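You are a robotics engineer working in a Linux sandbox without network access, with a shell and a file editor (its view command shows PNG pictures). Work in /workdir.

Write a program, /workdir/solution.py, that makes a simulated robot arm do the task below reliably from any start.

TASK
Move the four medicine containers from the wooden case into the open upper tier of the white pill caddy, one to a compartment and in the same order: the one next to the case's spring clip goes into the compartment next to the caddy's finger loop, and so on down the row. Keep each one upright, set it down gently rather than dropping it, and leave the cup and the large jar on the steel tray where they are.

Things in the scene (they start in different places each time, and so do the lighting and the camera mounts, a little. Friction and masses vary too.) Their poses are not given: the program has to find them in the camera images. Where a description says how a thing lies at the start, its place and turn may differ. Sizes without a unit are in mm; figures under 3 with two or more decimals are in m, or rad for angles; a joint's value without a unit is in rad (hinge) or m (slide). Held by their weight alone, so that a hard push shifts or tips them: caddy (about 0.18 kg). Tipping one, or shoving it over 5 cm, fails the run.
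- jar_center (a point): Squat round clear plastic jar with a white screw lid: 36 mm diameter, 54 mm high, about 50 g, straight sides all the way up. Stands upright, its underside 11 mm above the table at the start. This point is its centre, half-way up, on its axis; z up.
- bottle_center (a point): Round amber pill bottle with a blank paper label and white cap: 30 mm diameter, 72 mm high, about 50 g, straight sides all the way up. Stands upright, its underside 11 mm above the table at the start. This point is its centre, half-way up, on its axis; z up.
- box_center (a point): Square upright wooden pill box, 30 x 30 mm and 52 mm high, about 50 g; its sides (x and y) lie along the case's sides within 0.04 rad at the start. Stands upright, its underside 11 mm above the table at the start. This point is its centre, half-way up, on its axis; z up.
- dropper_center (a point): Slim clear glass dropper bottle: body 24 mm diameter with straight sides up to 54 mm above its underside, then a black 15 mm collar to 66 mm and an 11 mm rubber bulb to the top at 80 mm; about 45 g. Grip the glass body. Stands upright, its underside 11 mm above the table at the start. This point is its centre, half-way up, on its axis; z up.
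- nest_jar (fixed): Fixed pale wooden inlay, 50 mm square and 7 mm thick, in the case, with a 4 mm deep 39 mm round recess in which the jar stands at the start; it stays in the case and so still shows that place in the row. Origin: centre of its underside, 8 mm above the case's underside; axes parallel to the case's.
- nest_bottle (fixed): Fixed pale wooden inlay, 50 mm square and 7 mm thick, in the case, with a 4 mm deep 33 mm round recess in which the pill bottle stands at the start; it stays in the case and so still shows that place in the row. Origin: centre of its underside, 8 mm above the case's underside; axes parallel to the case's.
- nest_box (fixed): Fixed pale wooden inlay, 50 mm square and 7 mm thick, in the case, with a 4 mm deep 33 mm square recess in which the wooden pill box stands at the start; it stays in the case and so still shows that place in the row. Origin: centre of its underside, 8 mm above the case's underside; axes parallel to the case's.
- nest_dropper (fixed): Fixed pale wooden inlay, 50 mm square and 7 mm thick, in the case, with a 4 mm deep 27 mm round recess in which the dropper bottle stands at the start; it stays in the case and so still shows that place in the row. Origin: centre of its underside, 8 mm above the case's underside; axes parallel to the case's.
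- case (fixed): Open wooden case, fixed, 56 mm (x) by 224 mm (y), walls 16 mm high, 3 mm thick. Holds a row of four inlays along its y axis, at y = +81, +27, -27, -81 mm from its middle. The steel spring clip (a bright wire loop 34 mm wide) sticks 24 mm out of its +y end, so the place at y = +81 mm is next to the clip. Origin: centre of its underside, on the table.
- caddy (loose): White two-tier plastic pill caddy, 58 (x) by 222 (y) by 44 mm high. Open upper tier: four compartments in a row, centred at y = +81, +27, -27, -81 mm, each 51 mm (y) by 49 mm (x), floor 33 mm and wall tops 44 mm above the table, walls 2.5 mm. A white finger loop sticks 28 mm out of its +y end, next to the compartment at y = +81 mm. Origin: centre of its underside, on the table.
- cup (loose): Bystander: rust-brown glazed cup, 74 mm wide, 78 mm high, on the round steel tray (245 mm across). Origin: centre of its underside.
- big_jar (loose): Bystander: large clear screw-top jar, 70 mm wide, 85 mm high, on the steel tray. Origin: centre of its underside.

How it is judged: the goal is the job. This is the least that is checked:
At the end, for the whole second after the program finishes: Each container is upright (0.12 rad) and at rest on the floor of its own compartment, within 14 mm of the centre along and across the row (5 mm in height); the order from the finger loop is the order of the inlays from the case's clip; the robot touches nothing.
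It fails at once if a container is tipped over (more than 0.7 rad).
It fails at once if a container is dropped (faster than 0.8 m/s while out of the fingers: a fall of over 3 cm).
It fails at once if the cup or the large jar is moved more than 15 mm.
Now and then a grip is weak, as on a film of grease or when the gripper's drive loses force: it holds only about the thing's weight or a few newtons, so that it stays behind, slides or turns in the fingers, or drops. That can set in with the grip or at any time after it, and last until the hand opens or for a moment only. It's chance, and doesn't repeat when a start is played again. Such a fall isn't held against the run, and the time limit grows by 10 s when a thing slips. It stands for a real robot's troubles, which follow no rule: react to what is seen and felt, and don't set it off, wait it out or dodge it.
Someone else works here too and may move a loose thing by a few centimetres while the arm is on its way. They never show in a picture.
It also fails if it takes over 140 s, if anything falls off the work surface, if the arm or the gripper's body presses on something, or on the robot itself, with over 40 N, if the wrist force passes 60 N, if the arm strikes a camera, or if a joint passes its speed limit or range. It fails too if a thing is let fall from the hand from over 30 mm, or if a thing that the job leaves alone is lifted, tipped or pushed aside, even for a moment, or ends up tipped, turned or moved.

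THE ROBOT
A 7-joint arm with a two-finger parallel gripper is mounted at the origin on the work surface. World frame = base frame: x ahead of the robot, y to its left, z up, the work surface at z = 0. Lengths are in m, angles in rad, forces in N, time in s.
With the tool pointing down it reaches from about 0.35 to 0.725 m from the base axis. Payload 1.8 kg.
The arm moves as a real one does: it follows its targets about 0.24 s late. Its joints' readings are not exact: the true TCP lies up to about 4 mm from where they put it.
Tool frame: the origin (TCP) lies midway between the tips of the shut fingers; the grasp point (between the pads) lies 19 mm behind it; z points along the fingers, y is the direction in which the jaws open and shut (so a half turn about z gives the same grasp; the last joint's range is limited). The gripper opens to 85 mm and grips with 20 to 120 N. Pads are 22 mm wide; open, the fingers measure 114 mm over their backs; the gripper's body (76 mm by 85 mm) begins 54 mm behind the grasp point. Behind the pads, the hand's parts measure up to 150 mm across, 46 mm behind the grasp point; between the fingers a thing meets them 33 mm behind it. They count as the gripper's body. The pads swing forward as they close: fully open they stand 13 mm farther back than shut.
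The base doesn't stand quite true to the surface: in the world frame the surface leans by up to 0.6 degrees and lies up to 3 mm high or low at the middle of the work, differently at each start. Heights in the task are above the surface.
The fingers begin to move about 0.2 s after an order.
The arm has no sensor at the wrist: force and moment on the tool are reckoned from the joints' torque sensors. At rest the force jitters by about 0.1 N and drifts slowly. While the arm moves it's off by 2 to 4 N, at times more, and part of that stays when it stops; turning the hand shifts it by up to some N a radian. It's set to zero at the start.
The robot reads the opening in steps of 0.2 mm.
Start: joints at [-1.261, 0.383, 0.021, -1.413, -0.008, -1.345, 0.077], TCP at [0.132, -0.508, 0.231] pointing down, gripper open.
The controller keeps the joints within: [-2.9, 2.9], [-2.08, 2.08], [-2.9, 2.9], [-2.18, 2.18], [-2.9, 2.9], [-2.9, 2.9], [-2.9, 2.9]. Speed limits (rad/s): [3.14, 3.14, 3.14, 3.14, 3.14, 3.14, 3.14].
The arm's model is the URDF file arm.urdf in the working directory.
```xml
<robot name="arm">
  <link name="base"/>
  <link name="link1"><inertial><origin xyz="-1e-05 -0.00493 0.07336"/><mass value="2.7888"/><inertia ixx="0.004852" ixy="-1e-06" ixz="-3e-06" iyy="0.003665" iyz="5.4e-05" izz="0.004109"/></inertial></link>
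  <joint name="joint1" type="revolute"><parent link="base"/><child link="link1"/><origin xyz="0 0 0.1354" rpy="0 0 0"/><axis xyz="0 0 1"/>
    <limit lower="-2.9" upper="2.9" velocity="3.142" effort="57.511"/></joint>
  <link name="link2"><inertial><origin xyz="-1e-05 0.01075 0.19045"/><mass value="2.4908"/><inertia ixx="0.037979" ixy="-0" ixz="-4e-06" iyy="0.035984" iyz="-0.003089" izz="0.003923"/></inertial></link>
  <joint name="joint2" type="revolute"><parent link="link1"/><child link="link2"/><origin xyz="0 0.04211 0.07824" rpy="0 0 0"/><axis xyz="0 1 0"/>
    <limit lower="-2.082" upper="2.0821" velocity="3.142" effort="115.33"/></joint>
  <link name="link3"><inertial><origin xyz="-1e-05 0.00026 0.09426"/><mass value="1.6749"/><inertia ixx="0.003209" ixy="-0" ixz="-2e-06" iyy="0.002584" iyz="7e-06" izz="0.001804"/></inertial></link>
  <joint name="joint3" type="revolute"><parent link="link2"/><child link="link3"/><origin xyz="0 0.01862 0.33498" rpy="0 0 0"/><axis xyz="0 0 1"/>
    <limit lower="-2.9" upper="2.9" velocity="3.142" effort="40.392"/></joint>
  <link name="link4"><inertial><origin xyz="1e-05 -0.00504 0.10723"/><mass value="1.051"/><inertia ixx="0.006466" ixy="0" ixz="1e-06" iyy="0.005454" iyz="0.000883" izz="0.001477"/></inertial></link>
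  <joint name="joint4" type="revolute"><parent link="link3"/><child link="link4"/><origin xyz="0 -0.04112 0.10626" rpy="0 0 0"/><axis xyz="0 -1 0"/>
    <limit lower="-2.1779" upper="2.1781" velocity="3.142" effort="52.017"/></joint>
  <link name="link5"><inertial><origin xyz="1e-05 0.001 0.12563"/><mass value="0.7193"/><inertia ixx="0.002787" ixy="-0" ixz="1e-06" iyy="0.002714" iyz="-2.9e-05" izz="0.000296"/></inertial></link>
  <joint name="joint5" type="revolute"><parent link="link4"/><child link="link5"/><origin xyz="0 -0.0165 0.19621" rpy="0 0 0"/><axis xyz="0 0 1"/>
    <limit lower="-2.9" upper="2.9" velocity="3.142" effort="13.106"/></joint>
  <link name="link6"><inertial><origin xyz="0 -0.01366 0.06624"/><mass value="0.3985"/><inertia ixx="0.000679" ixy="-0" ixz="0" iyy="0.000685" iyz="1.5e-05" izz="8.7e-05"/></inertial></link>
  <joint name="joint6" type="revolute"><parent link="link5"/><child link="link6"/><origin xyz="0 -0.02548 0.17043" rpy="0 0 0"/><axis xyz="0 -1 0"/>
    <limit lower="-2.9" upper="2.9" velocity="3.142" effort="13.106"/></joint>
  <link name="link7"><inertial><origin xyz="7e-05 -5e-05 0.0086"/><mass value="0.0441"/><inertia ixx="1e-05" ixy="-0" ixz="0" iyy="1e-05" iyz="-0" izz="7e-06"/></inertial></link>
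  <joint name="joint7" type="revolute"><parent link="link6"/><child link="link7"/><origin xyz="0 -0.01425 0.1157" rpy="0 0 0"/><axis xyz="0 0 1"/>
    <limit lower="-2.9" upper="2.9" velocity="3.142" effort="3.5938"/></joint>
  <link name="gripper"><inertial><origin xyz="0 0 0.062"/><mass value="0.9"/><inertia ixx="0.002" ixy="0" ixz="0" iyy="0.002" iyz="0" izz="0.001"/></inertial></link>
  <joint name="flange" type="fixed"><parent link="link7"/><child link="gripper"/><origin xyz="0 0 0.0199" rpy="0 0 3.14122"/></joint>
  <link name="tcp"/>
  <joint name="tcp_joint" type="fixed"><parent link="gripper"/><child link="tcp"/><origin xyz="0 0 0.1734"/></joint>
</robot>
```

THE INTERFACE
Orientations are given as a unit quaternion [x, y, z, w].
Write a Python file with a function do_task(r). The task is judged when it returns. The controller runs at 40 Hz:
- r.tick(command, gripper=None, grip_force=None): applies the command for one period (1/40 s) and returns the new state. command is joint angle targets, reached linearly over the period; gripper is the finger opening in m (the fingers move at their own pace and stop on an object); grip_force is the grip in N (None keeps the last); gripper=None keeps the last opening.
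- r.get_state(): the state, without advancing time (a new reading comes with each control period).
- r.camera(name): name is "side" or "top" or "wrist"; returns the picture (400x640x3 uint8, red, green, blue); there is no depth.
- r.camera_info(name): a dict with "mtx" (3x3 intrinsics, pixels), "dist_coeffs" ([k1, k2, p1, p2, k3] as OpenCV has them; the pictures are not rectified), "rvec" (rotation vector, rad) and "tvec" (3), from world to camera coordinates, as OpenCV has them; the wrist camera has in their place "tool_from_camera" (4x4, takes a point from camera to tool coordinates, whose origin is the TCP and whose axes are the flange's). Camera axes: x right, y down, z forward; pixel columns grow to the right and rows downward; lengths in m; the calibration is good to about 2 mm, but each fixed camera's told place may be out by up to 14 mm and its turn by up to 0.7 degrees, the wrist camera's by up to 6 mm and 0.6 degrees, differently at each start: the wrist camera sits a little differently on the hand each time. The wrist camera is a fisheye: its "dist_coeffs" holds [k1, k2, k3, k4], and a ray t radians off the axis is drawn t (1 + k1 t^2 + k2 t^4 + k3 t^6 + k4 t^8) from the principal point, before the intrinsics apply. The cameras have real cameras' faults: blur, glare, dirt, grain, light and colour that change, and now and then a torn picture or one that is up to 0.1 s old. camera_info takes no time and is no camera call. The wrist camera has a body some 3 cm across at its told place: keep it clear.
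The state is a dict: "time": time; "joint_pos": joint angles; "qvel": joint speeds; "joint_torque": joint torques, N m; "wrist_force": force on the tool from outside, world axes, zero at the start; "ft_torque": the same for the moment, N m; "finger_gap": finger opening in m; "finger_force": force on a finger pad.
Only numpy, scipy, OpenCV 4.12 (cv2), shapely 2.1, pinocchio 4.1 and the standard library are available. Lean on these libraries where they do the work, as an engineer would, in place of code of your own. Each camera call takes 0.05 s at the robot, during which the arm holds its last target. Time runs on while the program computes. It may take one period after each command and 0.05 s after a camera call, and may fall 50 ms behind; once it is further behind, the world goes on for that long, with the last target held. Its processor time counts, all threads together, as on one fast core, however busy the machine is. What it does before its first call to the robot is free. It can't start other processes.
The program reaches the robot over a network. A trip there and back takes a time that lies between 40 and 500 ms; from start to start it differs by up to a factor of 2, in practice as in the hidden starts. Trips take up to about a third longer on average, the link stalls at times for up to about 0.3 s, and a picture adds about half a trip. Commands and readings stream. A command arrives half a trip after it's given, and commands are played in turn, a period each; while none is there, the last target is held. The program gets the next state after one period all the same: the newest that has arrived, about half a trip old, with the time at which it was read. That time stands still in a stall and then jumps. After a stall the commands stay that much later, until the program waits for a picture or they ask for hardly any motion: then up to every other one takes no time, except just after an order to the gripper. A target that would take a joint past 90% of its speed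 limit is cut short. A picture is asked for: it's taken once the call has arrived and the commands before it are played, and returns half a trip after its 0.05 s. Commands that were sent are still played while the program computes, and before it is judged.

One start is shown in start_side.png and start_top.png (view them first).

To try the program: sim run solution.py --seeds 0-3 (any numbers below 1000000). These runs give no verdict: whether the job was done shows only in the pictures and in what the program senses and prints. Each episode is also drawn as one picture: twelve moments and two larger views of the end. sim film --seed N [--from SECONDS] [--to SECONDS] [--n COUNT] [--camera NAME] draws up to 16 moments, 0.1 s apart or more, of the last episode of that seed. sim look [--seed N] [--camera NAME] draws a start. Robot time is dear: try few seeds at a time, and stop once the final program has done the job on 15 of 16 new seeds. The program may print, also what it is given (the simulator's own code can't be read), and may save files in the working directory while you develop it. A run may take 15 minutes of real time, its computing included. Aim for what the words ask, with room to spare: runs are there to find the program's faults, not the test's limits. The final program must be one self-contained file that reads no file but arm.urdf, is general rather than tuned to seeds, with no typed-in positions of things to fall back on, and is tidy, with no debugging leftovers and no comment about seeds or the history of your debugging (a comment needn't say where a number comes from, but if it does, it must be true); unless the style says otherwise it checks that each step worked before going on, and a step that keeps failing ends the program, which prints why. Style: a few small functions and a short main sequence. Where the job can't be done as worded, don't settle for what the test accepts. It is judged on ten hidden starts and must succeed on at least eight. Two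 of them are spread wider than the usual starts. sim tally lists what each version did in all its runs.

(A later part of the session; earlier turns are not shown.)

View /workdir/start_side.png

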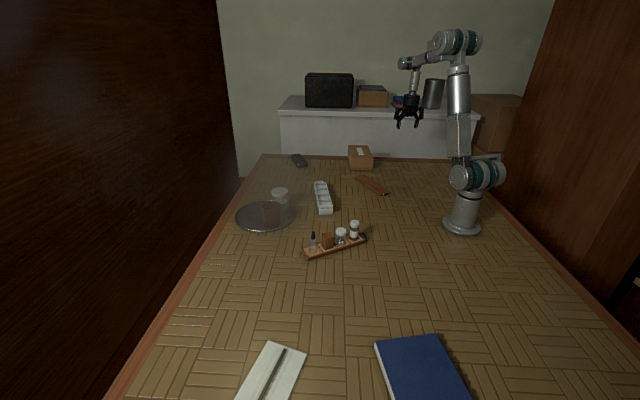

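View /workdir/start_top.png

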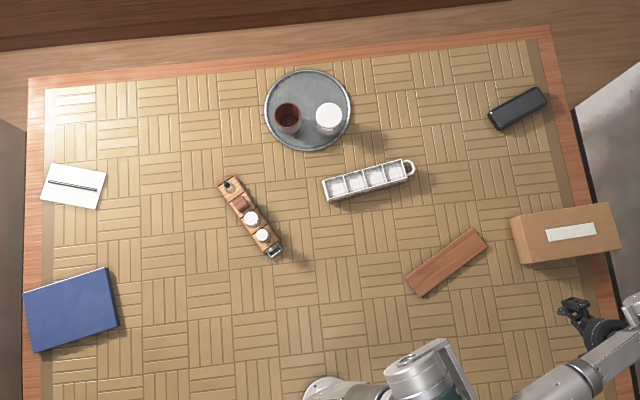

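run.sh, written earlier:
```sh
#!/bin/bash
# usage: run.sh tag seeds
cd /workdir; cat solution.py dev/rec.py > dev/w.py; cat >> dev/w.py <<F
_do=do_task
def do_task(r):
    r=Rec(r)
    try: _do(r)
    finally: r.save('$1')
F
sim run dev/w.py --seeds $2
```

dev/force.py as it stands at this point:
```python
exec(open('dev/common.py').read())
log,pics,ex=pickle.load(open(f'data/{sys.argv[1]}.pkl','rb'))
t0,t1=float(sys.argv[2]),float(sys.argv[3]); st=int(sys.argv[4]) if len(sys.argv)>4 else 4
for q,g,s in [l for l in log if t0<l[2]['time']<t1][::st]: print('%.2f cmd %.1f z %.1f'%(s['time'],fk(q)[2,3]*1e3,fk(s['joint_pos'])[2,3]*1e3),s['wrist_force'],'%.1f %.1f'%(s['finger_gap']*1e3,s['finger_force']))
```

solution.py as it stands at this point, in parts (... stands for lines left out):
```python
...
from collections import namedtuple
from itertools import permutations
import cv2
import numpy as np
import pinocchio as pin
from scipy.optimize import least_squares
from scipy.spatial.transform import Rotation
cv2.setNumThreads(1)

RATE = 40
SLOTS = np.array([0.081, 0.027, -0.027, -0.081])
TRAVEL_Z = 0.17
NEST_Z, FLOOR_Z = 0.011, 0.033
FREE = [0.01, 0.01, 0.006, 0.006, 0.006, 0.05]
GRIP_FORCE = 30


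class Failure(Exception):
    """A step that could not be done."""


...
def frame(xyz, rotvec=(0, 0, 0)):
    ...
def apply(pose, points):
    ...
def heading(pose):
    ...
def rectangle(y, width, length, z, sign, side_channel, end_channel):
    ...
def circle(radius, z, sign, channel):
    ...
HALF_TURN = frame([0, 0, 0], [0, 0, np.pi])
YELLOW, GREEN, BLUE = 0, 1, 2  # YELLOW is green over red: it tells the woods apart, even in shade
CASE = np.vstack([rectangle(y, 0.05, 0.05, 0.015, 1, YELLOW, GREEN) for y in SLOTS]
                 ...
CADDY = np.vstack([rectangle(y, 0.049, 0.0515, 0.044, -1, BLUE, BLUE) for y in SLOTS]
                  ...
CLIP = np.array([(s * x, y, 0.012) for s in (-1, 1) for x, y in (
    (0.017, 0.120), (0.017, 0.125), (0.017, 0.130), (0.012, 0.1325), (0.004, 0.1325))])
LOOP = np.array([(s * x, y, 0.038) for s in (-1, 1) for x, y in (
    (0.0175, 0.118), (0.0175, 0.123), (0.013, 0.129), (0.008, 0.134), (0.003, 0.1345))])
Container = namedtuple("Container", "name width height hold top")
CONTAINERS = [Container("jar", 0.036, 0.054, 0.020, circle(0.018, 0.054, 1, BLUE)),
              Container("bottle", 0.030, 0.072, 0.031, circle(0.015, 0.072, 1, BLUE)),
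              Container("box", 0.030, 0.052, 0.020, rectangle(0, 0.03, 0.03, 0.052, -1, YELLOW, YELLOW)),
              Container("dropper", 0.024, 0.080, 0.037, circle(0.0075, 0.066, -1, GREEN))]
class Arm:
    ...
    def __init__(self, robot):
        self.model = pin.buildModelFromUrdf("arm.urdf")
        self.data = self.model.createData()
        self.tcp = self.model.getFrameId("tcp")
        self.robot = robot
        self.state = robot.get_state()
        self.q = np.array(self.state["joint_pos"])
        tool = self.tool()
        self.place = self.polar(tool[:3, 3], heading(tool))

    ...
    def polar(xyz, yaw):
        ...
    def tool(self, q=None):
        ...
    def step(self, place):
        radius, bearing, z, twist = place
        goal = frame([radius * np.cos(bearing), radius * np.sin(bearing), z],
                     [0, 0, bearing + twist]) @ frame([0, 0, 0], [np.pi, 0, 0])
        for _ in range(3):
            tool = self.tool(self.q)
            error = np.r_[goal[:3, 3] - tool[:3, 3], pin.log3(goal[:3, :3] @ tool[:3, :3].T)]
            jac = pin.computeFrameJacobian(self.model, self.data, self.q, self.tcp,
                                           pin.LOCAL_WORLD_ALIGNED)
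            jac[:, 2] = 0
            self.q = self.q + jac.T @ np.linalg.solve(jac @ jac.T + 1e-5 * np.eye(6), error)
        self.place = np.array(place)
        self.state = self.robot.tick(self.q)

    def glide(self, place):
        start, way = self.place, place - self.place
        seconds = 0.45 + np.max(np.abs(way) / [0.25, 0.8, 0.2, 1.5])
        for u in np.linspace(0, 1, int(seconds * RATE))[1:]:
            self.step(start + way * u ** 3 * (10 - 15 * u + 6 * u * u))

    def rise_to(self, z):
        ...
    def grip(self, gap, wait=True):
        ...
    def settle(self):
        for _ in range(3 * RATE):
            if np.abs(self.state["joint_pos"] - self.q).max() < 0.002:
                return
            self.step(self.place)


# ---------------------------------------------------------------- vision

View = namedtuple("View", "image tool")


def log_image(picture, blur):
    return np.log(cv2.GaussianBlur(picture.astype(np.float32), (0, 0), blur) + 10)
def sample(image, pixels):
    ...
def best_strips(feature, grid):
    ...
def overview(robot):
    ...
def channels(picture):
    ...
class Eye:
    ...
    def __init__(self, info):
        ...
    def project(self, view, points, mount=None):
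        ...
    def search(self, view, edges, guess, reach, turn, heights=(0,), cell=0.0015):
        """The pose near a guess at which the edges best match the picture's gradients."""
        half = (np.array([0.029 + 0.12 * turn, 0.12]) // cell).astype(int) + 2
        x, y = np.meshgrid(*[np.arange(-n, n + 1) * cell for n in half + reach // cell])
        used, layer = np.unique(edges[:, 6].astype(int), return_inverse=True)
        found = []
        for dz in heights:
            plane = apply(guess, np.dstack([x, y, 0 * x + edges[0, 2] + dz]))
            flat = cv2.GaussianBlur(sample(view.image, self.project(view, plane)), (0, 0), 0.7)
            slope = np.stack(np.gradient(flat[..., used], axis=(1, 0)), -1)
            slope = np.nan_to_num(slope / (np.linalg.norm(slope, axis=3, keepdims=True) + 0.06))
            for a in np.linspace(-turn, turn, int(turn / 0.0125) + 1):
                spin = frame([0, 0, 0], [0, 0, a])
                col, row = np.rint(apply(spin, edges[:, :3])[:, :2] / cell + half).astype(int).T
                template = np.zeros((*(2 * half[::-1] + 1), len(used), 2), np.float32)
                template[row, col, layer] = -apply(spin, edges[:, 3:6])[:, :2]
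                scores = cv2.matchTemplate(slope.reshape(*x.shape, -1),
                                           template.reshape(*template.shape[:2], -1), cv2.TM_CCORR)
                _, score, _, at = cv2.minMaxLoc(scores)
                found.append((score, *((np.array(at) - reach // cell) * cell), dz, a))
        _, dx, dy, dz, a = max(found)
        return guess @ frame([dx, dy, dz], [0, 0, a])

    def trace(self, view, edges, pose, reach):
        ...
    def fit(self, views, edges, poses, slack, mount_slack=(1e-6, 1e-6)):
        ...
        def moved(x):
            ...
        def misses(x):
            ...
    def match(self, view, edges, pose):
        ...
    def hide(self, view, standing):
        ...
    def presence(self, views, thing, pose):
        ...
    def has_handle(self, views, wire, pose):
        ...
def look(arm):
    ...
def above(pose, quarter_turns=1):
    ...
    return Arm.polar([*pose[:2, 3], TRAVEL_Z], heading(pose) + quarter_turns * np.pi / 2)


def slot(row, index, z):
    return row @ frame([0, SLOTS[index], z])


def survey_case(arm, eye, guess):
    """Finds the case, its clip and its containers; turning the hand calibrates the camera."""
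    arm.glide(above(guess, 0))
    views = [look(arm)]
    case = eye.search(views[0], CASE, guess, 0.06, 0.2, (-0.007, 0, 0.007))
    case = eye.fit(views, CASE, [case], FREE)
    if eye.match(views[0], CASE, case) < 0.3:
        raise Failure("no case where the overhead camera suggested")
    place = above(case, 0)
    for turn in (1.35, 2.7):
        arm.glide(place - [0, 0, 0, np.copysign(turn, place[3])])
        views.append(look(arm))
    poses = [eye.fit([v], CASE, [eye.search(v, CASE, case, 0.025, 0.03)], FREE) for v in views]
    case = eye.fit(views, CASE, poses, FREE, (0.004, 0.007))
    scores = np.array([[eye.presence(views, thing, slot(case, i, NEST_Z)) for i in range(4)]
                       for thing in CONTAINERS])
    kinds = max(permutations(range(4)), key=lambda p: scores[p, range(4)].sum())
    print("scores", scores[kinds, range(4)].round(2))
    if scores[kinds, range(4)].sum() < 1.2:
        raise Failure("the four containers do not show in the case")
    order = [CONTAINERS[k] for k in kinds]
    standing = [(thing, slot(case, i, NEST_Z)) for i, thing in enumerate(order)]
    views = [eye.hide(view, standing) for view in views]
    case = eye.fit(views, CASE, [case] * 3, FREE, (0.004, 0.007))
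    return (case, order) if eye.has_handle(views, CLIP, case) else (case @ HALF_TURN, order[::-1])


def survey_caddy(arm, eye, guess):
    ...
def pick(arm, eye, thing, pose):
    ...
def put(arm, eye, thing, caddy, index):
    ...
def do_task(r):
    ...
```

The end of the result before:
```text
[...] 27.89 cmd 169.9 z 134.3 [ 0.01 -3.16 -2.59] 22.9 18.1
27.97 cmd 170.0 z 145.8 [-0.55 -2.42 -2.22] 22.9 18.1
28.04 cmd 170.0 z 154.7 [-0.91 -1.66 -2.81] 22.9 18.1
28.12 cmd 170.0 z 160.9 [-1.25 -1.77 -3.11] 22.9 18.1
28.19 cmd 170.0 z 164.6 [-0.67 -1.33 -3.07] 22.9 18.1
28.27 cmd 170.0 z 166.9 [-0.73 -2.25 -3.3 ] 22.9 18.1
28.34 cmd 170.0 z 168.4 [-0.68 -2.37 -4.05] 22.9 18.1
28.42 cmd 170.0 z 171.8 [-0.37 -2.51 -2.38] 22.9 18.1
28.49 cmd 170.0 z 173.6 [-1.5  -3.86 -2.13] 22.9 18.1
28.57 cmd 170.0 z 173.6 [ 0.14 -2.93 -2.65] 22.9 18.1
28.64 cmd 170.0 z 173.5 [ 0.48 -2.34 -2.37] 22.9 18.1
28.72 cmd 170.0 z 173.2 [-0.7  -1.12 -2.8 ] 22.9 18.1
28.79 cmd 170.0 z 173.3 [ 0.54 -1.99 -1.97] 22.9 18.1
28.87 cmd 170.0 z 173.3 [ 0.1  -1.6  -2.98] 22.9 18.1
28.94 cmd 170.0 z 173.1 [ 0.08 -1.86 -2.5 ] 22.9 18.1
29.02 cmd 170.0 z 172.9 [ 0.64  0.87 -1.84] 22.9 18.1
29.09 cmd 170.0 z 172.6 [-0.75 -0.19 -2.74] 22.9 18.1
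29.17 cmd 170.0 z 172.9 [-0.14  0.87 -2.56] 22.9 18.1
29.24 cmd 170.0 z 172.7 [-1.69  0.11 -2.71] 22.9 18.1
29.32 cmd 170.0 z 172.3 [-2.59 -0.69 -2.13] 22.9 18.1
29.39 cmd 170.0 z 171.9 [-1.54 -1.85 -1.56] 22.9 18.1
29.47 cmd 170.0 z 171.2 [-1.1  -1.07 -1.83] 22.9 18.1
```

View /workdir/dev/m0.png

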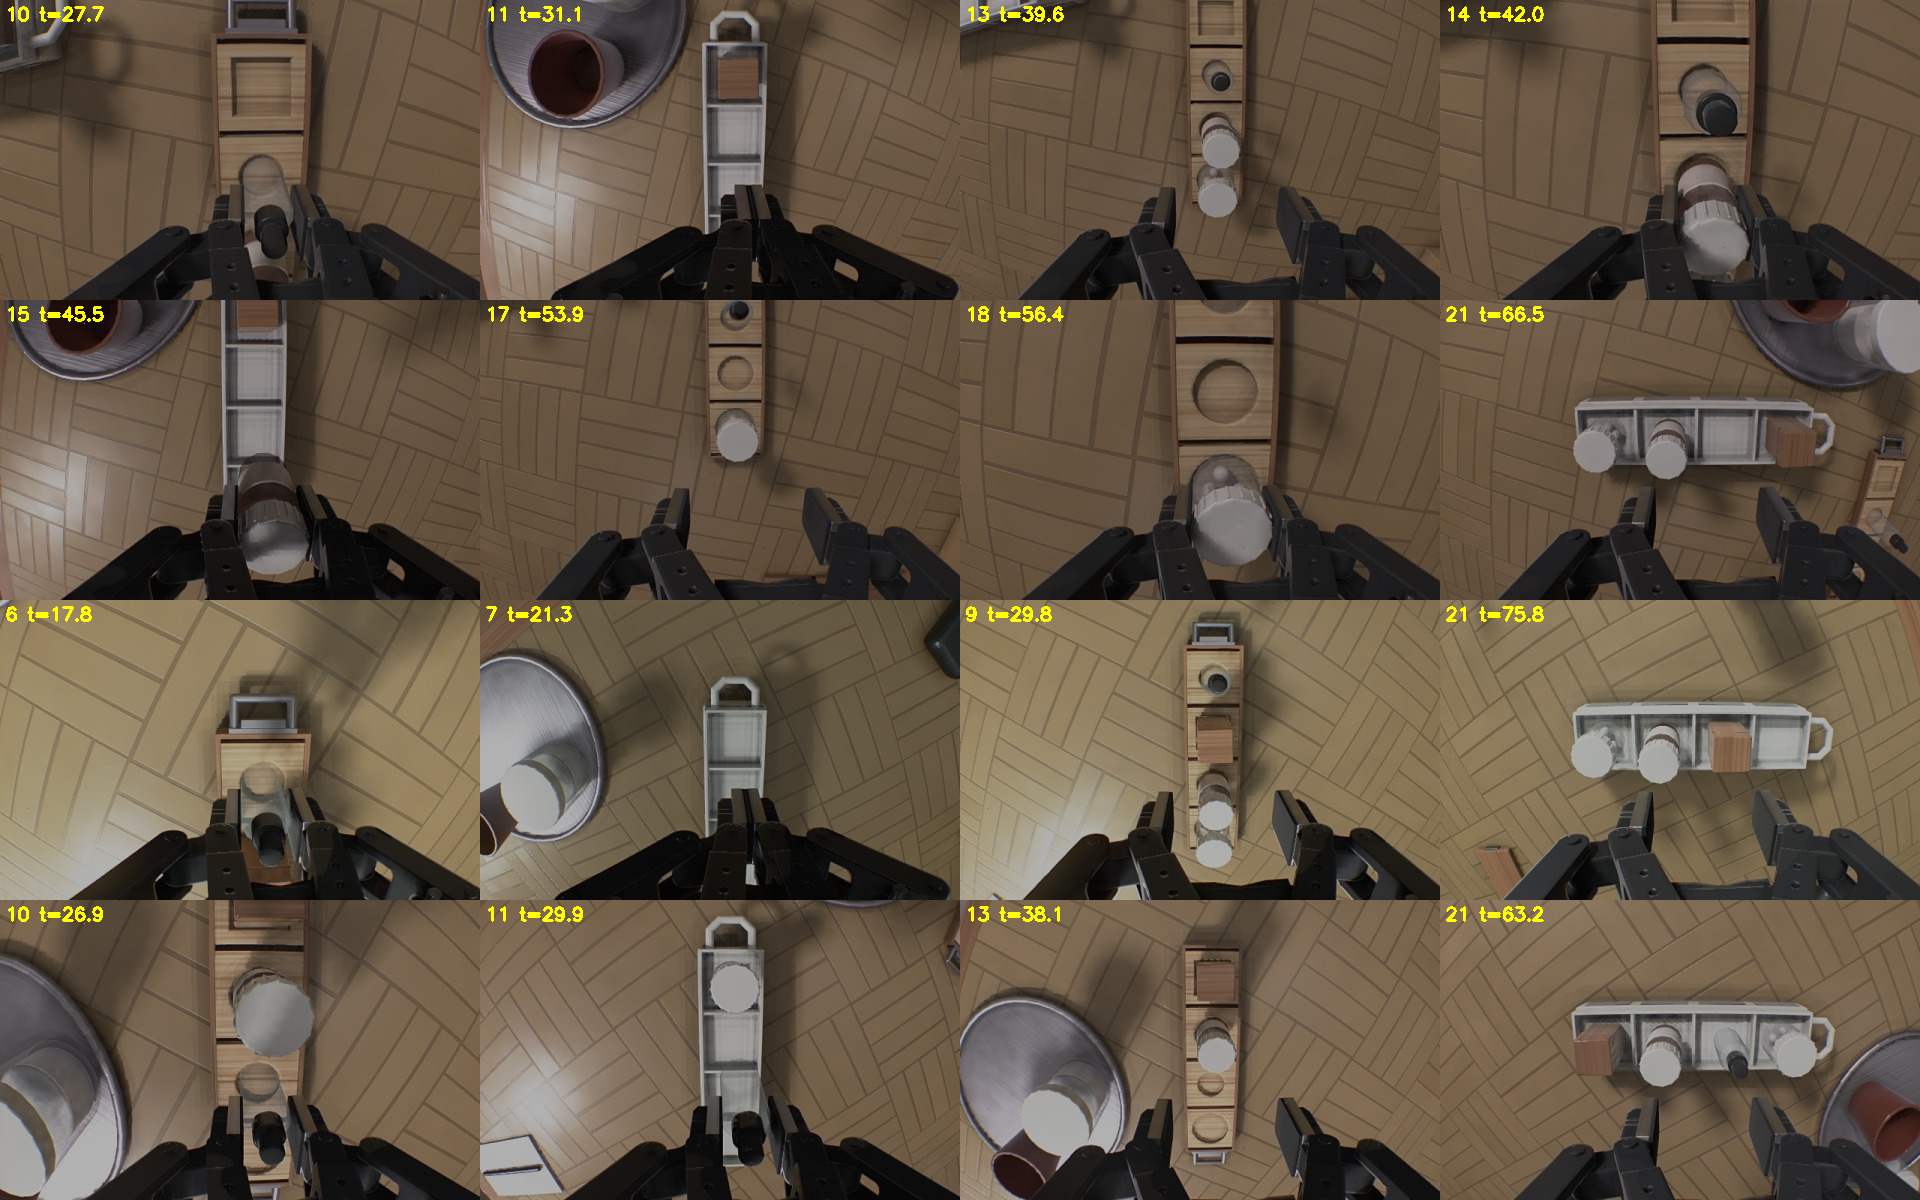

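```bash
cd /workdir; cat > dev/replay.py <<'E'
exec(open('dev/common.py').read())
class FakeArm:
    def __init__(s,V): s.V=list(V)
    def glide(s,*a): pass
def look(arm): return arm.V.pop(0)
class FakeR:
    def __init__(s,p): s.p=p
    def camera(s,n): return s.p[1]
    def camera_info(s,n): return s.p[2]
E
cat > dev/t3.py <<'E'
exec(open('dev/replay.py').read())
_p=print
for f in sorted(glob.glob('data/a_*')):
    log,pics,_=pickle.load(open(f,'rb')); cad,cas=overview(FakeR(pics[0]))
    eye=Eye(pics[1][2]); V=[None]+[View(channels(p[1]),fk(p[3]['joint_pos'])) for p in pics[1:]]
    print=lambda *a:None
    arm=FakeArm(V[1:5]); case,order=survey_case(arm,eye,cas[0]); caddy=survey_caddy(arm,eye,cad[0]); print=_p
    k=eye.fit([eye.hide(V[21],[(t,slot(caddy,i,FLOOR_Z)) for i,t in enumerate(order)])],CADDY,[caddy],FREE)
    out=[]
    for i,t in enumerate(order):
        p0=slot(k,i,FLOOR_Z); p=eye.search(V[21],t.top,p0,.009,0,cell=.00075); out.append('%s %s %.2f'%(t.name,(np.linalg.inv(p0)@p)[:2,3]*1e3,eye.presence([V[21]],t,p)))
    print(f,*out)
    o=[];o2=[];o3=[]
    for i,t in enumerate(order):
        v=V[7+4*i]; v=eye.hide(v,[(t,v.tool@frame([0,0,t.hold],[np.pi,0,0]))]+[(order[j],slot(caddy,j,FLOOR_Z)) for j in range(i)])
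        n=eye.fit([v],CADDY,[caddy],[.01,.01,1e-6,1e-6,1e-6,.02]); o.append('%s %.2f'%(v.tool[:3,:3].T@(slot(n,i,0)-slot(caddy,i,0))[:3,3]*1e3,eye.match(v,CADDY,n)))
        v=V[5+4*i];v=eye.hide(v,[(order[j],slot(case,j,NEST_Z)) for j in range(i,4)])
        n=eye.fit([v],CASE,[case],[.01,.01,1e-6,1e-6,1e-6,.02]); o2.append('%s %.2f'%(v.tool[:3,:3].T@(slot(n,i,0)-slot(case,i,0))[:3,3]*1e3,eye.match(v,CASE,n)))
        v=V[6+4*i];p0=v.tool@frame([0,0,t.hold],[np.pi,0,0])@frame([0,0,0],[0,0,np.pi/2]); p=eye.search(v,t.top,p0,.006,0,cell=.0004); o3.append('%s'%(v.tool[:3,:3].T@(p-p0)[:3,3]*1e3))
    print('   caddy',*o);print('   case ',*o2);print('   hand ',*o3)
E
sed -i 's/half = (np.array(\[0.029 + 0.12 \* turn, 0.12\]) \/\/ cell).astype(int) + 2/extent = abs(edges[:, :2]).max(0)\n        half = ((extent + turn * extent[::-1]) \/\/ cell).astype(int) + 2/' solution.py; python3 dev/t3.py
```

```text
data/a_1067.pkl jar [ 0.75 -0.75] 0.34 box [0.75 0.  ] 0.38 bottle [3.75 0.  ] 0.32 dropper [0.75 1.5 ] 0.90
   caddy [-2.06  1.98  0.01] 0.53 [-2.03  2.6   0.01] 0.53 [-1.12  4.01  0.01] 0.47 [-0.23  2.03  0.  ] 0.37
   case  [-2.77 -0.2  -0.01] 0.32 [-3.63  0.38 -0.02] 0.50 [-0.59  0.76  0.01] 0.62 [-0.74  1.34  0.01] 0.45
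   hand  [0.4 1.6 0. ] [4.8 2.  0. ] [1.6 1.6 0. ] [ 5.2  0.4 -0. ]
data/a_55c1.pkl box [-0.75 -0.75] 0.38 jar [ 0.75 -0.75] 0.78 dropper [ 3.75 -0.75] 0.84 bottle [2.25 0.75] 0.94
   caddy [-1.08 -1.61  0.01] 0.74 [-1.31 -1.79  0.01] 0.62 [-0.68 -1.81  0.01] 0.56 [-1.05 -2.21  0.01] 0.62
   case  [ 0.15 -0.11  0.  ] 0.85 [-0.42 -0.64  0.  ] 0.74 [-1.01 -1.23  0.  ] 0.73 [-1.21 -1.49  0.  ] 0.72
   hand  [ 2.  -1.6 -0. ] [ 1.6 -0.4  0. ] [ 5.6 -2.   0. ] [ 1.6 -2.   0. ]
data/a_6e39.pkl dropper [6.75 5.25] 0.31 box [-0.75  0.75] 0.57 bottle [-2.25 -0.  ] 0.89 jar [ 0.   -0.75] 0.86
   caddy [-0.42  0.98 -0.  ] 0.70 [ 0.01 -0.23  0.  ] 0.61 [ 0.2  -1.02  0.  ] 0.66 [ 0.23 -2.27  0.01] 0.68
   case  [ 0.65  1.29 -0.  ] 0.72 [ 0.12  0.54 -0.  ] 0.73 [-0.49 -0.21 -0.  ] 0.72 [-0.99 -0.48 -0.  ] 0.63
   hand  [ 5.6 -0.4  0. ] [ 2.   0.4 -0. ] [ 2.  -0.8 -0. ] [ 3.2  0.4 -0. ]
data/a_d2d2.pkl bottle [0. 0.] 0.91 dropper [1.5 1.5] 0.91 jar [2.25 0.  ] 0.82 box [ 1.5 -0. ] 0.40
   caddy [0.17 0.73 0.  ] 0.66 [-0.09  1.34  0.  ] 0.65 [-0.58  1.57  0.  ] 0.63 [-1.6   2.    0.01] 0.71
   case  [-0.55 -0.03  0.  ] 0.86 [-0.37  0.28  0.  ] 0.73 [-0.5  -2.14  0.  ] 0.70 [-0.88 -1.24  0.  ] 0.67
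   hand  [-0.8 -0.8  0. ] [ 4.8 -1.2 -0. ] [ 2.  -0.8  0. ] [ 1.2 -0.4  0. ]
data/a_f080.pkl bottle [-0.75 -0.75] 0.91 jar [ 0.75 -0.75] 0.86 dropper [ 0.75 -1.5 ] 0.80 box [2.25 0.  ] 0.48
   caddy [-0.04  1.39  0.  ] 0.79 [-0.05  0.67  0.  ] 0.77 [ 0.19 -0.02 -0.  ] 0.80 [-0.02 -0.73 -0.  ] 0.75
   case  [1.58 2.15 0.  ] 0.85 [0.58 1.   0.  ] 0.71 [-0.03  0.02  0.  ] 0.70 [-0.73 -1.19 -0.  ] 0.74
   hand  [1.2 0.4 0. ] [ 1.2  2.  -0. ] [-0.   1.2  0. ] [2.8 0.8 0. ]
data/a_f7cd.pkl jar [ 0.75 -0.75] 0.67 dropper [0.  1.5] 0.77 bottle [2.25 0.75] 0.87 box [0.75 1.5 ] 0.40
   caddy [-1.93 -1.11  0.01] 0.59 [-1.87 -1.77  0.01] 0.50 [-2.12 -2.    0.01] 0.52 [-1.91 -2.11  0.01] 0.57
   case  [-1.34 -1.32  0.  ] 0.65 [-1.86 -1.45  0.01] 0.72 [-0.55 -0.62  0.  ] 0.77 [ 1.36 -0.13 -0.01] 0.66
   hand  [-0.  -1.6  0. ] [0.8 0.4 0. ] [-0.8  0.4  0. ] [ 2.4  0.4 -0. ]
data/a_f7d9.pkl box [ 0.75 -0.  ] 0.37 dropper [-3.    3.75] 0.26 bottle [1.5  2.25] 0.86 jar [ 0.75 -0.  ] 0.90
   caddy [-0.51 -0.71  0.  ] 0.61 [-0.69 -0.96  0.  ] 0.64 [-1.08 -1.35  0.  ] 0.55 [-1.06  1.74  0.01] 0.73
   case  [-3.1  -0.86 -0.01] 0.65 [-0.24 -0.53 -0.  ] 0.62 [-0.9   0.47 -0.  ] 0.66 [ 0.22 -1.11  0.  ] 0.65
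   hand  [ 1.2 -0.4 -0. ] [ 5.6 -1.2 -0. ] [ 0.4 -1.6  0. ] [ 5.6  0.4 -0. ]
data/a_fd5b.pkl jar [-3. -0.] 0.95 bottle [-2.25  0.  ] 0.94 dropper [-1.5  0. ] 0.86 box [0.75 3.  ] 0.36
   caddy [-1.38  2.19  0.  ] 0.59 [-1.45  1.98  0.  ] 0.32 [-1.38  1.49  0.  ] 0.44 [-1.35  0.92 -0.  ] 0.46
   case  [-0.74 -0.13  0.  ] 0.65 [-1.03 -0.98  0.  ] 0.65 [-1.15 -1.41 -0.  ] 0.59 [-1.33 -2.1  -0.  ] 0.54
   hand  [ 2.  -0.4  0. ] [-0.8  0.4 -0. ] [ 4.8 -1.2 -0. ] [ 1.2 -0.  -0. ]
```

```bash
cd /workdir; cp solution.py dev/v1.py; python3 - <<'E'
s=open('solution.py').read()
a=s.index("    def glide(self");b=s.index("# ---------------------------------------------------------------- vision")
s=s[:a]+'''    def glide(self, place, guarded=False):
        """A smooth move; a guarded one backs off and fails if the hand runs into something."""
        start, way, force = self.place, place - self.place, self.state["wrist_force"]
        seconds = 0.45 + np.max(np.abs(way) / [0.25, 0.8, 0.1 if guarded else 0.2, 1.5])
        for u in np.linspace(0, 1, int(seconds * RATE))[1:]:
            self.step(start + way * u ** 3 * (10 - 15 * u + 6 * u * u))
            if guarded and self.state["wrist_force"][2] - force[2] > 10:
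                self.glide(start)
                raise Failure("the hand ran into something")

    def move_z(self, z, guarded=False):
        self.glide(np.r_[self.place[:2], z, self.place[3]], guarded)

    def settle(self):
        for _ in range(int(1.5 * RATE)):
            if np.abs(self.state["joint_pos"] - self.q).max() < 0.002:
                return
            self.step(self.place)

    def order_gap(self, gap):
        self.gripping = False
        self.state = self.robot.tick(self.q, gap, GRIP_FORCE)

    def set_gap(self, gap):
        """Moves the fingers and waits until they have come to rest."""
        self.order_gap(gap)
        seen = {self.state["time"]: self.state["finger_gap"]}
        for _ in range(2 * RATE):
            self.step(self.place)
            seen[self.state["time"]] = self.state["finger_gap"]
            gaps = list(seen.values())
            if abs(gaps[-1] - gaps[0]) > 0.002 and np.ptp(gaps[-8:]) < 0.0005:
                return

    def holds(self):
        return self.state["finger_gap"] > 0.008

    def holds_firmly(self):
        return self.holds() and self.state["finger_force"] > 0.7 * GRIP_FORCE

    def touch_down(self, z):
        """Lowers a held thing until it is felt to stand: at z, or higher if it has slid."""
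        self.move_z(z + 0.03)
        forces = [self.state["wrist_force"][2]]
        while self.place[2] > z - 0.004 and self.holds():
            speed = np.clip(self.place[2] - z, 0.004, 0.014)
            self.step(self.place - [0, 0, speed / RATE, 0])
            forces.append(self.state["wrist_force"][2])
            free = np.median(forces[-RATE:])
            if forces[-1] > free + 2.5:
                self.move_z(self.tool()[2, 3])
                if self.state["wrist_force"][2] > free + 1.5:
                    return True
        self.settle()
        return False


'''+s[b:]
s=s.replace('''        self.state = self.robot.tick(self.q)
''','''        slipping = self.gripping and self.holds() and not self.holds_firmly()
        self.state = self.robot.tick(self.q, None, RESCUE_FORCE if slipping else None)
''').replace("        self.robot = robot\n","        self.robot, self.gripping = robot, False\n").replace("GRIP_FORCE = 30","GRIP_FORCE, RESCUE_FORCE = 30, 90")
a=s.index("def survey_case")
s=s[:a]+'''def standing(row, things, z):
    return [(thing, slot(row, i, z)) for i, thing in enumerate(things)]


def attempt(step, choices):
    """The result of the step for the first choice with which it works."""
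    for choice in choices:
        try:
            return step(choice)
        except Failure as failure:
            print("Setback:", failure)
            reason = failure
    raise Failure(f"{reason}, after {len(choices)} tries")


def identify(eye, views, case):
    """The containers in slot order, and the case's pose, put right if it was off by a slot."""
    spots = 0.135 - 0.054 * np.arange(6)
    scores = np.array([[eye.presence(views, thing, case @ frame([0, y, NEST_Z])) for y in spots]
                       for thing in CONTAINERS])
    total, first, kinds = max((scores[p, range(i, i + 4)].sum(), i, p)
                              for p in permutations(range(4)) for i in range(3))
    print("scores", first, scores[kinds, range(first, first + 4)])
    if total < 1.0:
        raise Failure("the four containers do not show in the case")
    return [CONTAINERS[k] for k in kinds], case @ frame([0, spots[first] - SLOTS[0], 0])


def survey_case(arm, eye, guess):
    """Finds the case, its clip and its containers; the several views calibrate the camera."""
    arm.glide(above(guess, 0))
    views = [look(arm)]
    case = eye.fit(views, CASE, [eye.search(views[0], CASE, guess, 0.06, 0.2, HEIGHTS)], FREE)
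    if eye.match(views[0], CASE, case) < 0.25:
        raise Failure("no case where the overhead camera suggested")
    _, case = identify(eye, views, case)
    opposite = above(case, 0)
    opposite[3] -= np.copysign(2.7, opposite[3])
    for place in (above(slot(case, 0, 0)), above(slot(case, 3, 0)), opposite):
        arm.glide(place)
        views.append(look(arm))
    poses = [eye.fit([v], CASE, [eye.search(v, CASE, case, 0.02, 0.03)], LEVEL) for v in views]
    order, case = identify(eye, views, eye.fit(views, CASE, poses, FREE, MOUNT_SLACK))
    views = [eye.hide(view, standing(case, order, NEST_Z)) for view in views]
    case = eye.fit(views, CASE, [case] * len(views), FREE, MOUNT_SLACK)
    return (case, order) if eye.has_handle(views, CLIP, case) else (case @ HALF_TURN, order[::-1])


def survey_caddy(arm, eye, guess):
    """Finds the caddy and its loop from a view of its whole length."""
    arm.glide(above(guess, 0))
    view = eye.hide(look(arm), [])
    caddy = eye.fit([view], CADDY, [eye.search(view, CADDY, guess, 0.06, 0.3, HEIGHTS)], FREE)
    print("caddy", caddy[:3, 3], eye.match(view, CADDY, caddy))
    if eye.match(view, CADDY, caddy) < 0.35:
        raise Failure("the caddy does not show")
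    return caddy if eye.has_handle([view], LOOP, caddy) else caddy @ HALF_TURN


def pick(arm, eye, thing, pose):
    """Lifts a container standing at the pose to travelling height, with a firm grip."""
    opening, z = thing.width + 0.018, pose[2, 3] + thing.hold
    arm.order_gap(opening)
    arm.glide(above(pose))
    print("presence", eye.presence([look(arm)], thing, pose))
    arm.move_z(z, guarded=True)
    arm.settle()
    for _ in range(3):
        arm.set_gap(0)
        print(thing.name, arm.state["finger_gap"], arm.state["finger_force"], arm.state["time"])
        if abs(arm.state["finger_gap"] - thing.width) > 0.004:
            break
        if arm.holds_firmly():
            arm.gripping = True
            arm.move_z(TRAVEL_Z)
            if arm.holds_firmly():
                return
            if not arm.holds():
                break
            arm.touch_down(z)
        print(f"The grip on the {thing.name} is weak; gripping again")
        arm.set_gap(opening)
        arm.move_z(z)
    arm.set_gap(opening)
    arm.move_z(TRAVEL_Z)
    raise Failure(f"no firm hold on the {thing.name}")


def put(arm, eye, thing, caddy, placed):
    """Stands the held container in the next compartment; gives the caddy's present pose."""
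    index = len(placed)
    arm.glide(above(slot(caddy, index, FLOOR_Z)))
    view = look(arm)
    held = view.tool @ frame([0, 0, thing.hold], [np.pi, 0, 0])
    view = eye.hide(view, standing(caddy, placed, FLOOR_Z) + [(thing, held)])
    seen = eye.search(view, CADDY, caddy, 0.035, 0.1)
    print("check", (slot(seen, index, 0) - slot(caddy, index, 0))[:3, 3] * 1e3, eye.match(view, CADDY, seen))
    if np.linalg.norm((slot(seen, index, 0) - slot(caddy, index, 0))[:3, 3]) > 0.005:
        print("The caddy may have moved; looking again")
        caddy = attempt(lambda guess: survey_caddy(arm, eye, guess), [caddy] * 2)
        arm.glide(above(slot(caddy, index, FLOOR_Z)))
    if not arm.holds():
        raise Failure(f"the {thing.name} was lost on the way")
    z = slot(caddy, index, FLOOR_Z)[2, 3] + thing.hold
    felt = arm.touch_down(z)
    print("touch", felt, (arm.tool()[2, 3] - z) * 1e3, arm.state["finger_gap"], arm.state["finger_force"], arm.state["time"])
    arm.set_gap(thing.width + 0.018)
    arm.move_z(TRAVEL_Z)
    return caddy


def do_task(r):
    np.set_printoptions(precision=3, suppress=True)
    arm, eye = Arm(r), Eye(r.camera_info("wrist"))
    caddies, cases = overview(r)
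    case, order = attempt(lambda guess: survey_case(arm, eye, guess), cases[:1] + cases)
    print([t.name for t in order], case[:3, 3])
    caddy = attempt(lambda guess: survey_caddy(arm, eye, guess), caddies[:1] + caddies)
    for index, (thing, nest) in enumerate(standing(case, order, NEST_Z)):
        def transfer(pose):
            pick(arm, eye, thing, pose)
            return put(arm, eye, thing, caddy, order[:index])
        caddy = attempt(transfer, [nest] * 2)
    caddy = survey_caddy(arm, eye, caddy)
'''
s=s.replace("GRIP_FORCE, RES","LEVEL = [0.01, 0.01, 1e-6, 1e-6, 1e-6, 0.05]\nMOUNT_SLACK = (0.004, 0.012)\nHEIGHTS = (-0.008, 0, 0.008)\nGRIP_FORCE, RES")
open('solution.py','w').write(s)
E
cat >> dev/rec.py <<'E'
    def weak(s):
        on=None;t0=None;low=[];held=False
        for q,g,st in s.log:
            if g is not None: on=(g==0);held=False
            if on and st['finger_force']>12 and not held: held=True;t0=st['time']
            if on and held and (st['finger_force']<26 or st['finger_force']>45): low.append('%.2f(+%.1f):%.0fN/%.0f'%(st['time'],st['time']-t0,st['finger_force'],st['finger_gap']*1e3))
        if len(low)>4: print('WEAK',len(low),*low[::max(1,len(low)//24)])
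E
sed -i "s/finally: r.save/finally: r.weak(); r.save/" dev/run.sh; dev/run.sh b 8-15 | grep -v -e drawn -e printed
```

```text
seed 8: stopped at 17.56 s: the program stopped with an error, or used up its computing time (17.56 s, 1.76 s of it while the program computed)
  peaks (forces smoothed over 0.04 s; joint_speed as a share of its limit): {'wrist_N': 2.03, 'joint_speed': 0.62}; upsets: ['caddy was moved 16 mm at 12.1 s']
    Traceback (most recent call last):
      File "/workdir/dev/w.py", line 509, in do_task
        try: _do(r)
             ~~~^^^
      File "/workdir/dev/w.py", line 479, in do_task
        caddy = attempt(lambda guess: survey_caddy(arm, eye, guess), caddies[:1] + caddies)
      File "/workdir/dev/w.py", line 374, in attempt
        raise Failure(f"{reason}, after {len(choices)} tries")
    program.Failure: the caddy does not show, after 4 tries
    scores 1 [0.763 0.636 0.514 0.775]
    scores 1 [0.785 0.819 0.465 0.633]
    handle [0.231 0.005]
    ['jar', 'bottle', 'box', 'dropper'] [0.46  0.295 0.005]
    caddy [ 0.592 -0.16   0.003] 0.9138141809290954
    handle [-0.001 -0.001]
    Setback: cannot tell the two ends of a row apart
    caddy [ 0.593 -0.16   0.003] 0.9213759213759215
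    handle [ 0.    -0.001]
    Setback: cannot tell the two ends of a row apart
    caddy [ 0.632 -0.121  0.003] 0.8182386008744535
    handle [ 0.011 -0.001]
    Setback: cannot tell the two ends of a row apart
    caddy [ 0.705 -0.063  0.006] 0.24289831206257723
    Setback: the caddy does not show
    saved b 7a3f
seed 9: ran (70.78 s, 1.5 s of it while the program computed)
  peaks (forces smoothed over 0.04 s; joint_speed as a share of its limit): {'wrist_N': 7.35, 'joint_speed': 0.69}; upsets: ['caddy was moved 22 mm at 11.3 s']
    scores 1 [0.809 0.367 0.827 0.61 ]
    scores 1 [0.696 0.387 0.698 0.534]
    handle [ 0.176 -0.001]
    ['jar', 'box', 'dropper', 'bottle'] [ 0.494 -0.102  0.005]
    caddy [0.622 0.18  0.   ] 0.881883479648843
    handle [0.222 0.005]
    presence 0.71445656
    jar 0.035185 30.375205278396606 17.6
    check [ 1.31 -0.73 -0.  ] 0.6070004430660169
    touch True 2.7544676936379906 0.035185 30.734903812408447 24.9417
    presence 0.28002274
    box 0.029605 31.839827299118042 31.25
    check [ 1.31 -0.73 -0.  ] 0.5524861878453039
    touch True 2.6297029576151516 0.029605 32.30003356933594 38.625
    presence 0.80784494
    dropper 0.022475 30.667022466659546 44.775
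    check [ 1.31 -0.73 -0.  ] 0.7301107754279961
    touch True 3.3528544046444453 0.02015 89.08637166023254 51.7917
    presence 0.84269464
    bottle 0.029295 31.095635890960693 58.0083
    check [ 1.31 -0.73 -0.  ] 0.5911949685534591
    touch True 2.2532376581635982 0.029295 31.50656282901764 65.4
    caddy [0.622 0.18  0.002] 0.7644348061805368
    handle [ 0.208 -0.006]
    WEAK 274 31.08(+0.0):14N/30 45.05(+0.4):1N/24 45.33(+0.7):88N/20 45.60(+1.0):88N/20 45.88(+1.3):88N/20 46.15(+1.5):88N/20 46.42(+1.8):88N/20 46.70(+2.1):88N/20 46.98(+2.4):88N/20 47.25(+2.6):88N/20 47.72(+3.1):88N/20 47.99(+3.4):88N/20 48.27(+3.7):88N/20 48.54(+3.9):88N/20 48.82(+4.2):88N/20 49.09(+4.5):88N/20 49.37(+4.8):88N/20 49.64(+5.0):88N/20 49.92(+5.3):88N/20 50.19(+5.6):88N/20 50.47(+5.9):88N/20 50.74(+6.1):88N/20 51.02(+6.4):88N/20 51.29(+6.7):88N/20 51.57(+7.0):89N/20
    saved b 3315
seed 10: ran (77.61 s, 1.43 s of it while the program computed)
  peaks (forces smoothed over 0.04 s; joint_speed as a share of its limit): {'wrist_N': 7.07, 'joint_speed': 0.69}
    scores 1 [0.38  0.865 0.741 0.811]
    scores 1 [0.39  0.966 0.819 0.671]
    handle [-0.003  0.24 ]
    ['dropper', 'bottle', 'jar', 'box'] [0.532 0.242 0.002]
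    caddy [ 0.529 -0.182  0.   ] 0.9064039408866995
    handle [ 0.25  -0.002]
    presence 0.87444675
    dropper 0.022785 31.416449546813965 17.2917
    check [1.26  0.814 0.001] 0.5759162303664922
    touch True -0.13193231541892836 0.022785 31.958277225494385 25.7917
    presence 0.98208296
    bottle 0.029295 30.77640473842621 32.3917
    check [0.446 2.074 0.006] 0.2888527257933279
    touch True -1.7579963859366972 0.02945 21.98276460170746 41.1167
    presence 0.99437505
    jar 0.03534 30.578929781913757 47.8667
    check [0.446 2.074 0.006] 0.4628632938643703
    touch True -0.32600542497036866 0.03534 30.880624651908875 56.5333
    presence 0.48017222
    box 0.029605 31.855764985084534 63.4083
    check [0.446 2.074 0.006] 0.36386449184441655
    touch True -0.5113653133234086 0.029605 32.42140173912048 72.2333
    caddy [ 0.529 -0.182  0.001] 0.6937208664655882
    handle [0.243 0.001]
    WEAK 336 32.54(+0.3):25N/29 32.89(+0.7):22N/29 33.24(+1.0):22N/29 33.59(+1.4):22N/29 33.94(+1.7):22N/29 34.29(+2.1):22N/29 34.64(+2.4):22N/29 34.99(+2.8):22N/29 35.34(+3.1):22N/29 35.69(+3.5):22N/29 36.24(+4.0):22N/29 36.59(+4.4):22N/29 36.94(+4.7):22N/29 37.29(+5.1):22N/29 37.64(+5.4):22N/29 37.99(+5.8):22N/29 38.34(+6.1):22N/29 38.69(+6.5):22N/29 39.04(+6.8):22N/29 39.39(+7.2):22N/29 39.74(+7.5):22N/29 40.09(+7.9):22N/29 40.44(+8.2):22N/29 40.79(+8.6):22N/29
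    saved b d76f
seed 11: ran (86.1 s, 1.49 s of it while the program computed)
  peaks (forces smoothed over 0.04 s; joint_speed as a share of its limit): {'wrist_N': 7.39, 'joint_speed': 0.78}
    scores 1 [0.97  0.335 0.817 0.687]
    scores 1 [0.57  0.344 0.871 0.701]
    handle [-0.002  0.237]
    ['dropper', 'jar', 'box', 'bottle'] [ 0.428  0.071 -0.002]
    caddy [ 0.596 -0.268 -0.002] 0.6923275639369671
    handle [0.005 0.247]
    presence 0.7960631
    dropper 0.02263 31.064130663871765 20.9833
    check [-0.062  2.12  -0.008] 0.7289719626168225
    touch True 1.675127363937337 0.02263 31.425155997276306 29.2
    presence 0.9519842
    jar 0.035185 30.275648832321167 36.0917
    check [-0.062  2.12  -0.008] 0.5422535211267606
    touch True 1.7280851430467452 0.035185 30.760284662246704 44.25
    presence 0.4205556
    box 0.02976 30.994393229484558 51.2417
    check [ 2.059  2.182 -0.005] 0.4863013698630137
    touch True 1.7241956808100867 0.02976 31.292032599449158 59.5583
    presence 0.621192
    bottle 0.029295 30.582309365272522 66.425
    Setback: no firm hold on the bottle
    presence 0.48279858
    bottle 0.029295 30.95734477043152 72.2583
    check [ 0.968  3.211 -0.011] 0.3673469387755102
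    touch True 1.3544193922865877 0.029295 31.371822953224182 80.4833
    caddy [ 0.595 -0.269 -0.002] 0.6527093596059113
    handle [ 0.238 -0.008]
    WEAK 42 51.07(+0.0):17N/30 66.50(+0.2):23N/29 66.53(+0.2):10N/30 66.55(+0.3):5N/30 66.58(+0.3):4N/30 66.60(+0.3):4N/30 66.62(+0.3):4N/30 66.65(+0.4):4N/30 66.67(+0.4):4N/30 66.70(+0.4):4N/30 66.72(+0.4):4N/30 66.75(+0.5):4N/30 66.78(+0.5):4N/30 66.80(+0.5):4N/30 66.83(+0.5):4N/30 66.84(+0.6):4N/30 66.88(+0.6):4N/30 66.90(+0.6):4N/30 66.92(+0.6):3N/30 66.95(+0.7):3N/30 66.97(+0.7):3N/30 67.00(+0.7):3N/30 67.03(+0.8):2N/30 67.05(+0.8):2N/30 67.08(+0.8):1N/30 67.10(+0.8):2N/30 67.12(+0.8):2N/30 67.15(+0.9):3N/30 67.17(+0.9):3N/30 67.20(+0.9):3N/29 67.22(+0.9):0N/28 67.25(+1.0):0N/24 67.28(+1.0):0N/20 67.30(+1.0):0N/16 67.33(+1.0):0N/12 67.35(+1.1):0N/8 67.38(+1.1):0N/4 67.40(+1.1):0N/1 67.42(+1.1):0N/0 67.45(+1.2):0N/0 67.47(+1.2):0N/0 67.50(+1.2):0N/0
    saved b 23c1
seed 12: ran (86.07 s, 2.03 s of it while the program computed)
  peaks (forces smoothed over 0.04 s; joint_speed as a share of its limit): {'wrist_N': 9.34, 'joint_speed': 0.62}
    scores 1 [0.737 0.311 0.813 0.726]
    scores 1 [0.57  0.37  0.85  0.679]
    handle [0.007 0.264]
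    ['jar', 'bottle', 'box', 'dropper'] [ 0.524 -0.286  0.009]
    caddy [0.421 0.276 0.004] 0.9045760908123449
    handle [-0.001  0.25 ]
    presence 0.9314742
    jar 0.035185 31.0442715883255 18.2
    check [ 0.15   2.116 -0.003] 0.5822784810126582
    touch True 0.9474034775276557 0.035185 31.776037216186523 26.525
    presence 0.93493205
    bottle 0.029295 30.93535602092743 33.1917
    check [ 14.733 -18.813   0.038] 0.21775544388609716
    The caddy may have moved; looking again
    caddy [0.42  0.277 0.004] 0.7450980392156863
    handle [ 0.23  -0.005]
    touch True 0.663413557485143 0.029295 31.545335054397583 45.3417
    presence 0.4246302
    box 0.02945 32.991271018981934 52.2167
    check [ 3.939 -4.526  0.011] 0.508646998982706
    The caddy may have moved; looking again
    caddy [0.421 0.276 0.004] 0.6449787835926449
    handle [ 0.229 -0.002]
    touch True 0.7122589531305124 0.02945 33.95709156990051 64.9667
    presence 0.8525976
    dropper 0.02232 30.60711443424225 72.05
    check [ 2.116 -0.148 -0.002] 0.6372549019607844
    touch True 0.5539504080617763 0.02232 31.10319972038269 80.6833
    caddy [0.42  0.276 0.004] 0.668693009118541
    handle [ 0.23  -0.002]
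    saved b 65ad
seed 13: ran (78.58 s, 1.73 s of it while the program computed)
  peaks (forces smoothed over 0.04 s; joint_speed as a share of its limit): {'wrist_N': 8.49, 'joint_speed': 0.65}; upsets: ['caddy was moved 32 mm at 10.9 s']
    scores 1 [0.802 0.338 0.972 0.923]
    scores 1 [0.692 0.42  0.805 0.668]
    handle [0.002 0.253]
    ['jar', 'bottle', 'box', 'dropper'] [ 0.596 -0.129  0.006]
    caddy [0.605 0.085 0.004] 0.8558371416701288
    handle [0.003 0.105]
    presence 0.93157005
    jar 0.035185 31.322062611579895 17.6333
    check [-7.538  1.298  0.   ] 0.2976190476190476
    The caddy may have moved; looking again
    caddy [0.598 0.085 0.005] 0.9176942930886148
    handle [ 0.25  -0.002]
    touch True 0.7404998949282621 0.035185 31.86549961566925 30.2167
    presence 0.89690363
    bottle 0.029295 30.996912717819214 36.8583
    check [-0.036  1.5    0.001] 0.5541666666666667
    touch True 0.7403546343762168 0.029295 31.441059708595276 44.875
    presence 0.5125506
    box 0.02945 32.87582337856293 51.225
    check [-0.036  1.5    0.001] 0.6395939086294417
    touch True 0.8183456348636181 0.02945 33.57494115829468 59.225
    presence 0.95008314
    dropper 0.022475 30.56833505630493 65.5083
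    check [ 1.463  1.536 -0.005] 0.24663677130044845
    touch True 0.8249650623464444 0.022475 31.085697412490845 73.2833
    caddy [0.597 0.086 0.005] 0.7101727447216891
    handle [ 0.234 -0.001]
    saved b e4b2
seed 14: ran (81.87 s, 1.63 s of it while the program computed)
  peaks (forces smoothed over 0.04 s; joint_speed as a share of its limit): {'wrist_N': 8.26, 'joint_speed': 0.62}
    scores 1 [0.868 0.312 0.87  0.849]
    scores 1 [0.642 0.359 0.693 0.631]
    handle [ 0.191 -0.007]
    ['jar', 'box', 'bottle', 'dropper'] [ 0.626 -0.245  0.005]
    caddy [0.584 0.084 0.002] 0.8819975835682643
    handle [0.25  0.006]
    presence 0.82827795
    jar 0.035185 30.82010328769684 16.8417
    check [0.315 1.467 0.   ] 0.5296343001261035
    touch True 1.057060085038558 0.035185 31.31971836090088 25.0417
    presence 0.3196606
    box 0.029605 31.826546788215637 31.5417
    check [0.315 1.467 0.   ] 0.35714285714285715
    touch True 1.2039794515392859 0.029605 32.340211272239685 39.6417
    presence 0.8055763
    bottle 0.029295 31.231627464294434 46.025
    check [0.315 1.467 0.   ] 0.3744725738396625
    touch True 1.1435534518783042 0.029295 31.703667640686035 53.975
    presence 0.84458387
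    dropper 0.02263 31.002620458602905 60.2167
    The grip on the dropper is weak; gripping again
    dropper 0.02263 31.477527022361755 68.2917
    check [ 4.4   -0.944  0.01 ] 0.46270066100094426
    touch True -0.7341759485870736 0.02263 32.07587242126465 76.6
    caddy [0.584 0.085 0.002] 0.7006946541830263
    handle [0.25  0.022]
    WEAK 253 31.37(+0.0):17N/30 60.54(+0.5):16N/23 60.78(+0.7):16N/23 61.04(+1.0):16N/23 61.29(+1.2):16N/23 61.54(+1.5):16N/23 61.79(+1.8):16N/23 62.03(+2.0):16N/23 62.29(+2.2):16N/23 62.53(+2.5):16N/23 62.79(+2.8):16N/23 63.04(+3.0):16N/23 63.28(+3.2):16N/23 63.53(+3.5):16N/23 63.78(+3.7):16N/23 64.04(+4.0):16N/23 64.29(+4.3):16N/23 64.53(+4.5):16N/23 64.78(+4.7):16N/23 65.04(+5.0):16N/23 65.28(+5.2):17N/23 65.54(+5.5):18N/23 65.78(+5.7):18N/23 66.03(+6.0):16N/23 66.28(+6.2):16N/23 66.54(+6.5):88N/21
    saved b 863c
seed 15: ran (85.85 s, 2.22 s of it while the program computed)
  peaks (forces smoothed over 0.04 s; joint_speed as a share of its limit): {'wrist_N': 8.03, 'joint_speed': 0.73}
    scores 1 [0.723 0.967 0.664 0.339]
    scores 1 [0.626 0.779 0.831 0.303]
    handle [-0.001  0.232]
    ['box', 'jar', 'dropper', 'bottle'] [0.506 0.09  0.006]
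    caddy [ 0.422 -0.202  0.002] 0.8801020408163265
    handle [0.008 0.21 ]
    presence 0.2674271
    box 0.02945 32.509682178497314 18.375
    check [ 0.28  -0.444 -0.002] 0.49482163406214036
    touch True 2.242102605408691 0.02945 32.847687005996704 26.8333
    presence 0.7169672
    jar 0.035185 30.602805018424988 33.7167
    check [1.229 0.86  0.001] 0.4922067268252666
    touch True 1.609772374936036 0.035185 31.030957102775574 42.1
    presence 0.85811406
    dropper 0.02232 30.835307836532593 48.9583
    check [-26.665 -16.837  -0.006] 0.547945205479452
    The caddy may have moved; looking again
    caddy [ 0.422 -0.202  0.002] 0.8035714285714287
    handle [ 0.2   -0.001]
    touch True -0.9751278926736773 0.022785 23.899438977241516 61.55
    presence 0.69608116
    bottle 0.029295 30.902100205421448 67.7833
    check [-11.93   -6.495   0.027] 0.8057553956834532
    The caddy may have moved; looking again
    caddy [ 0.422 -0.202  0.002] 0.7535321821036107
    handle [0.195 0.005]
    touch True -0.3854848167297864 0.029295 31.425172090530396 80.4833
    caddy [ 0.421 -0.202  0.001] 0.7430765012338909
    handle [0.199 0.021]
    WEAK 281 18.20(+0.0):13N/30 54.45(+5.7):24N/23 54.73(+5.9):24N/23 55.38(+6.6):24N/23 55.65(+6.9):24N/23 55.92(+7.1):24N/23 56.20(+7.4):24N/23 56.48(+7.7):24N/23 56.75(+8.0):24N/23 57.02(+8.2):24N/23 57.30(+8.5):24N/23 57.58(+8.8):24N/23 57.85(+9.1):24N/23 58.12(+9.3):24N/23 58.40(+9.6):24N/23 58.67(+9.9):24N/23 58.95(+10.2):24N/23 59.23(+10.4):24N/23 59.50(+10.7):24N/23 59.77(+11.0):24N/23 60.05(+11.3):24N/23 60.33(+11.5):24N/23 60.60(+11.8):24N/23 60.88(+12.1):24N/23 61.15(+12.4):24N/23 61.42(+12.6):24N/23
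    saved b e76f
8 run
```

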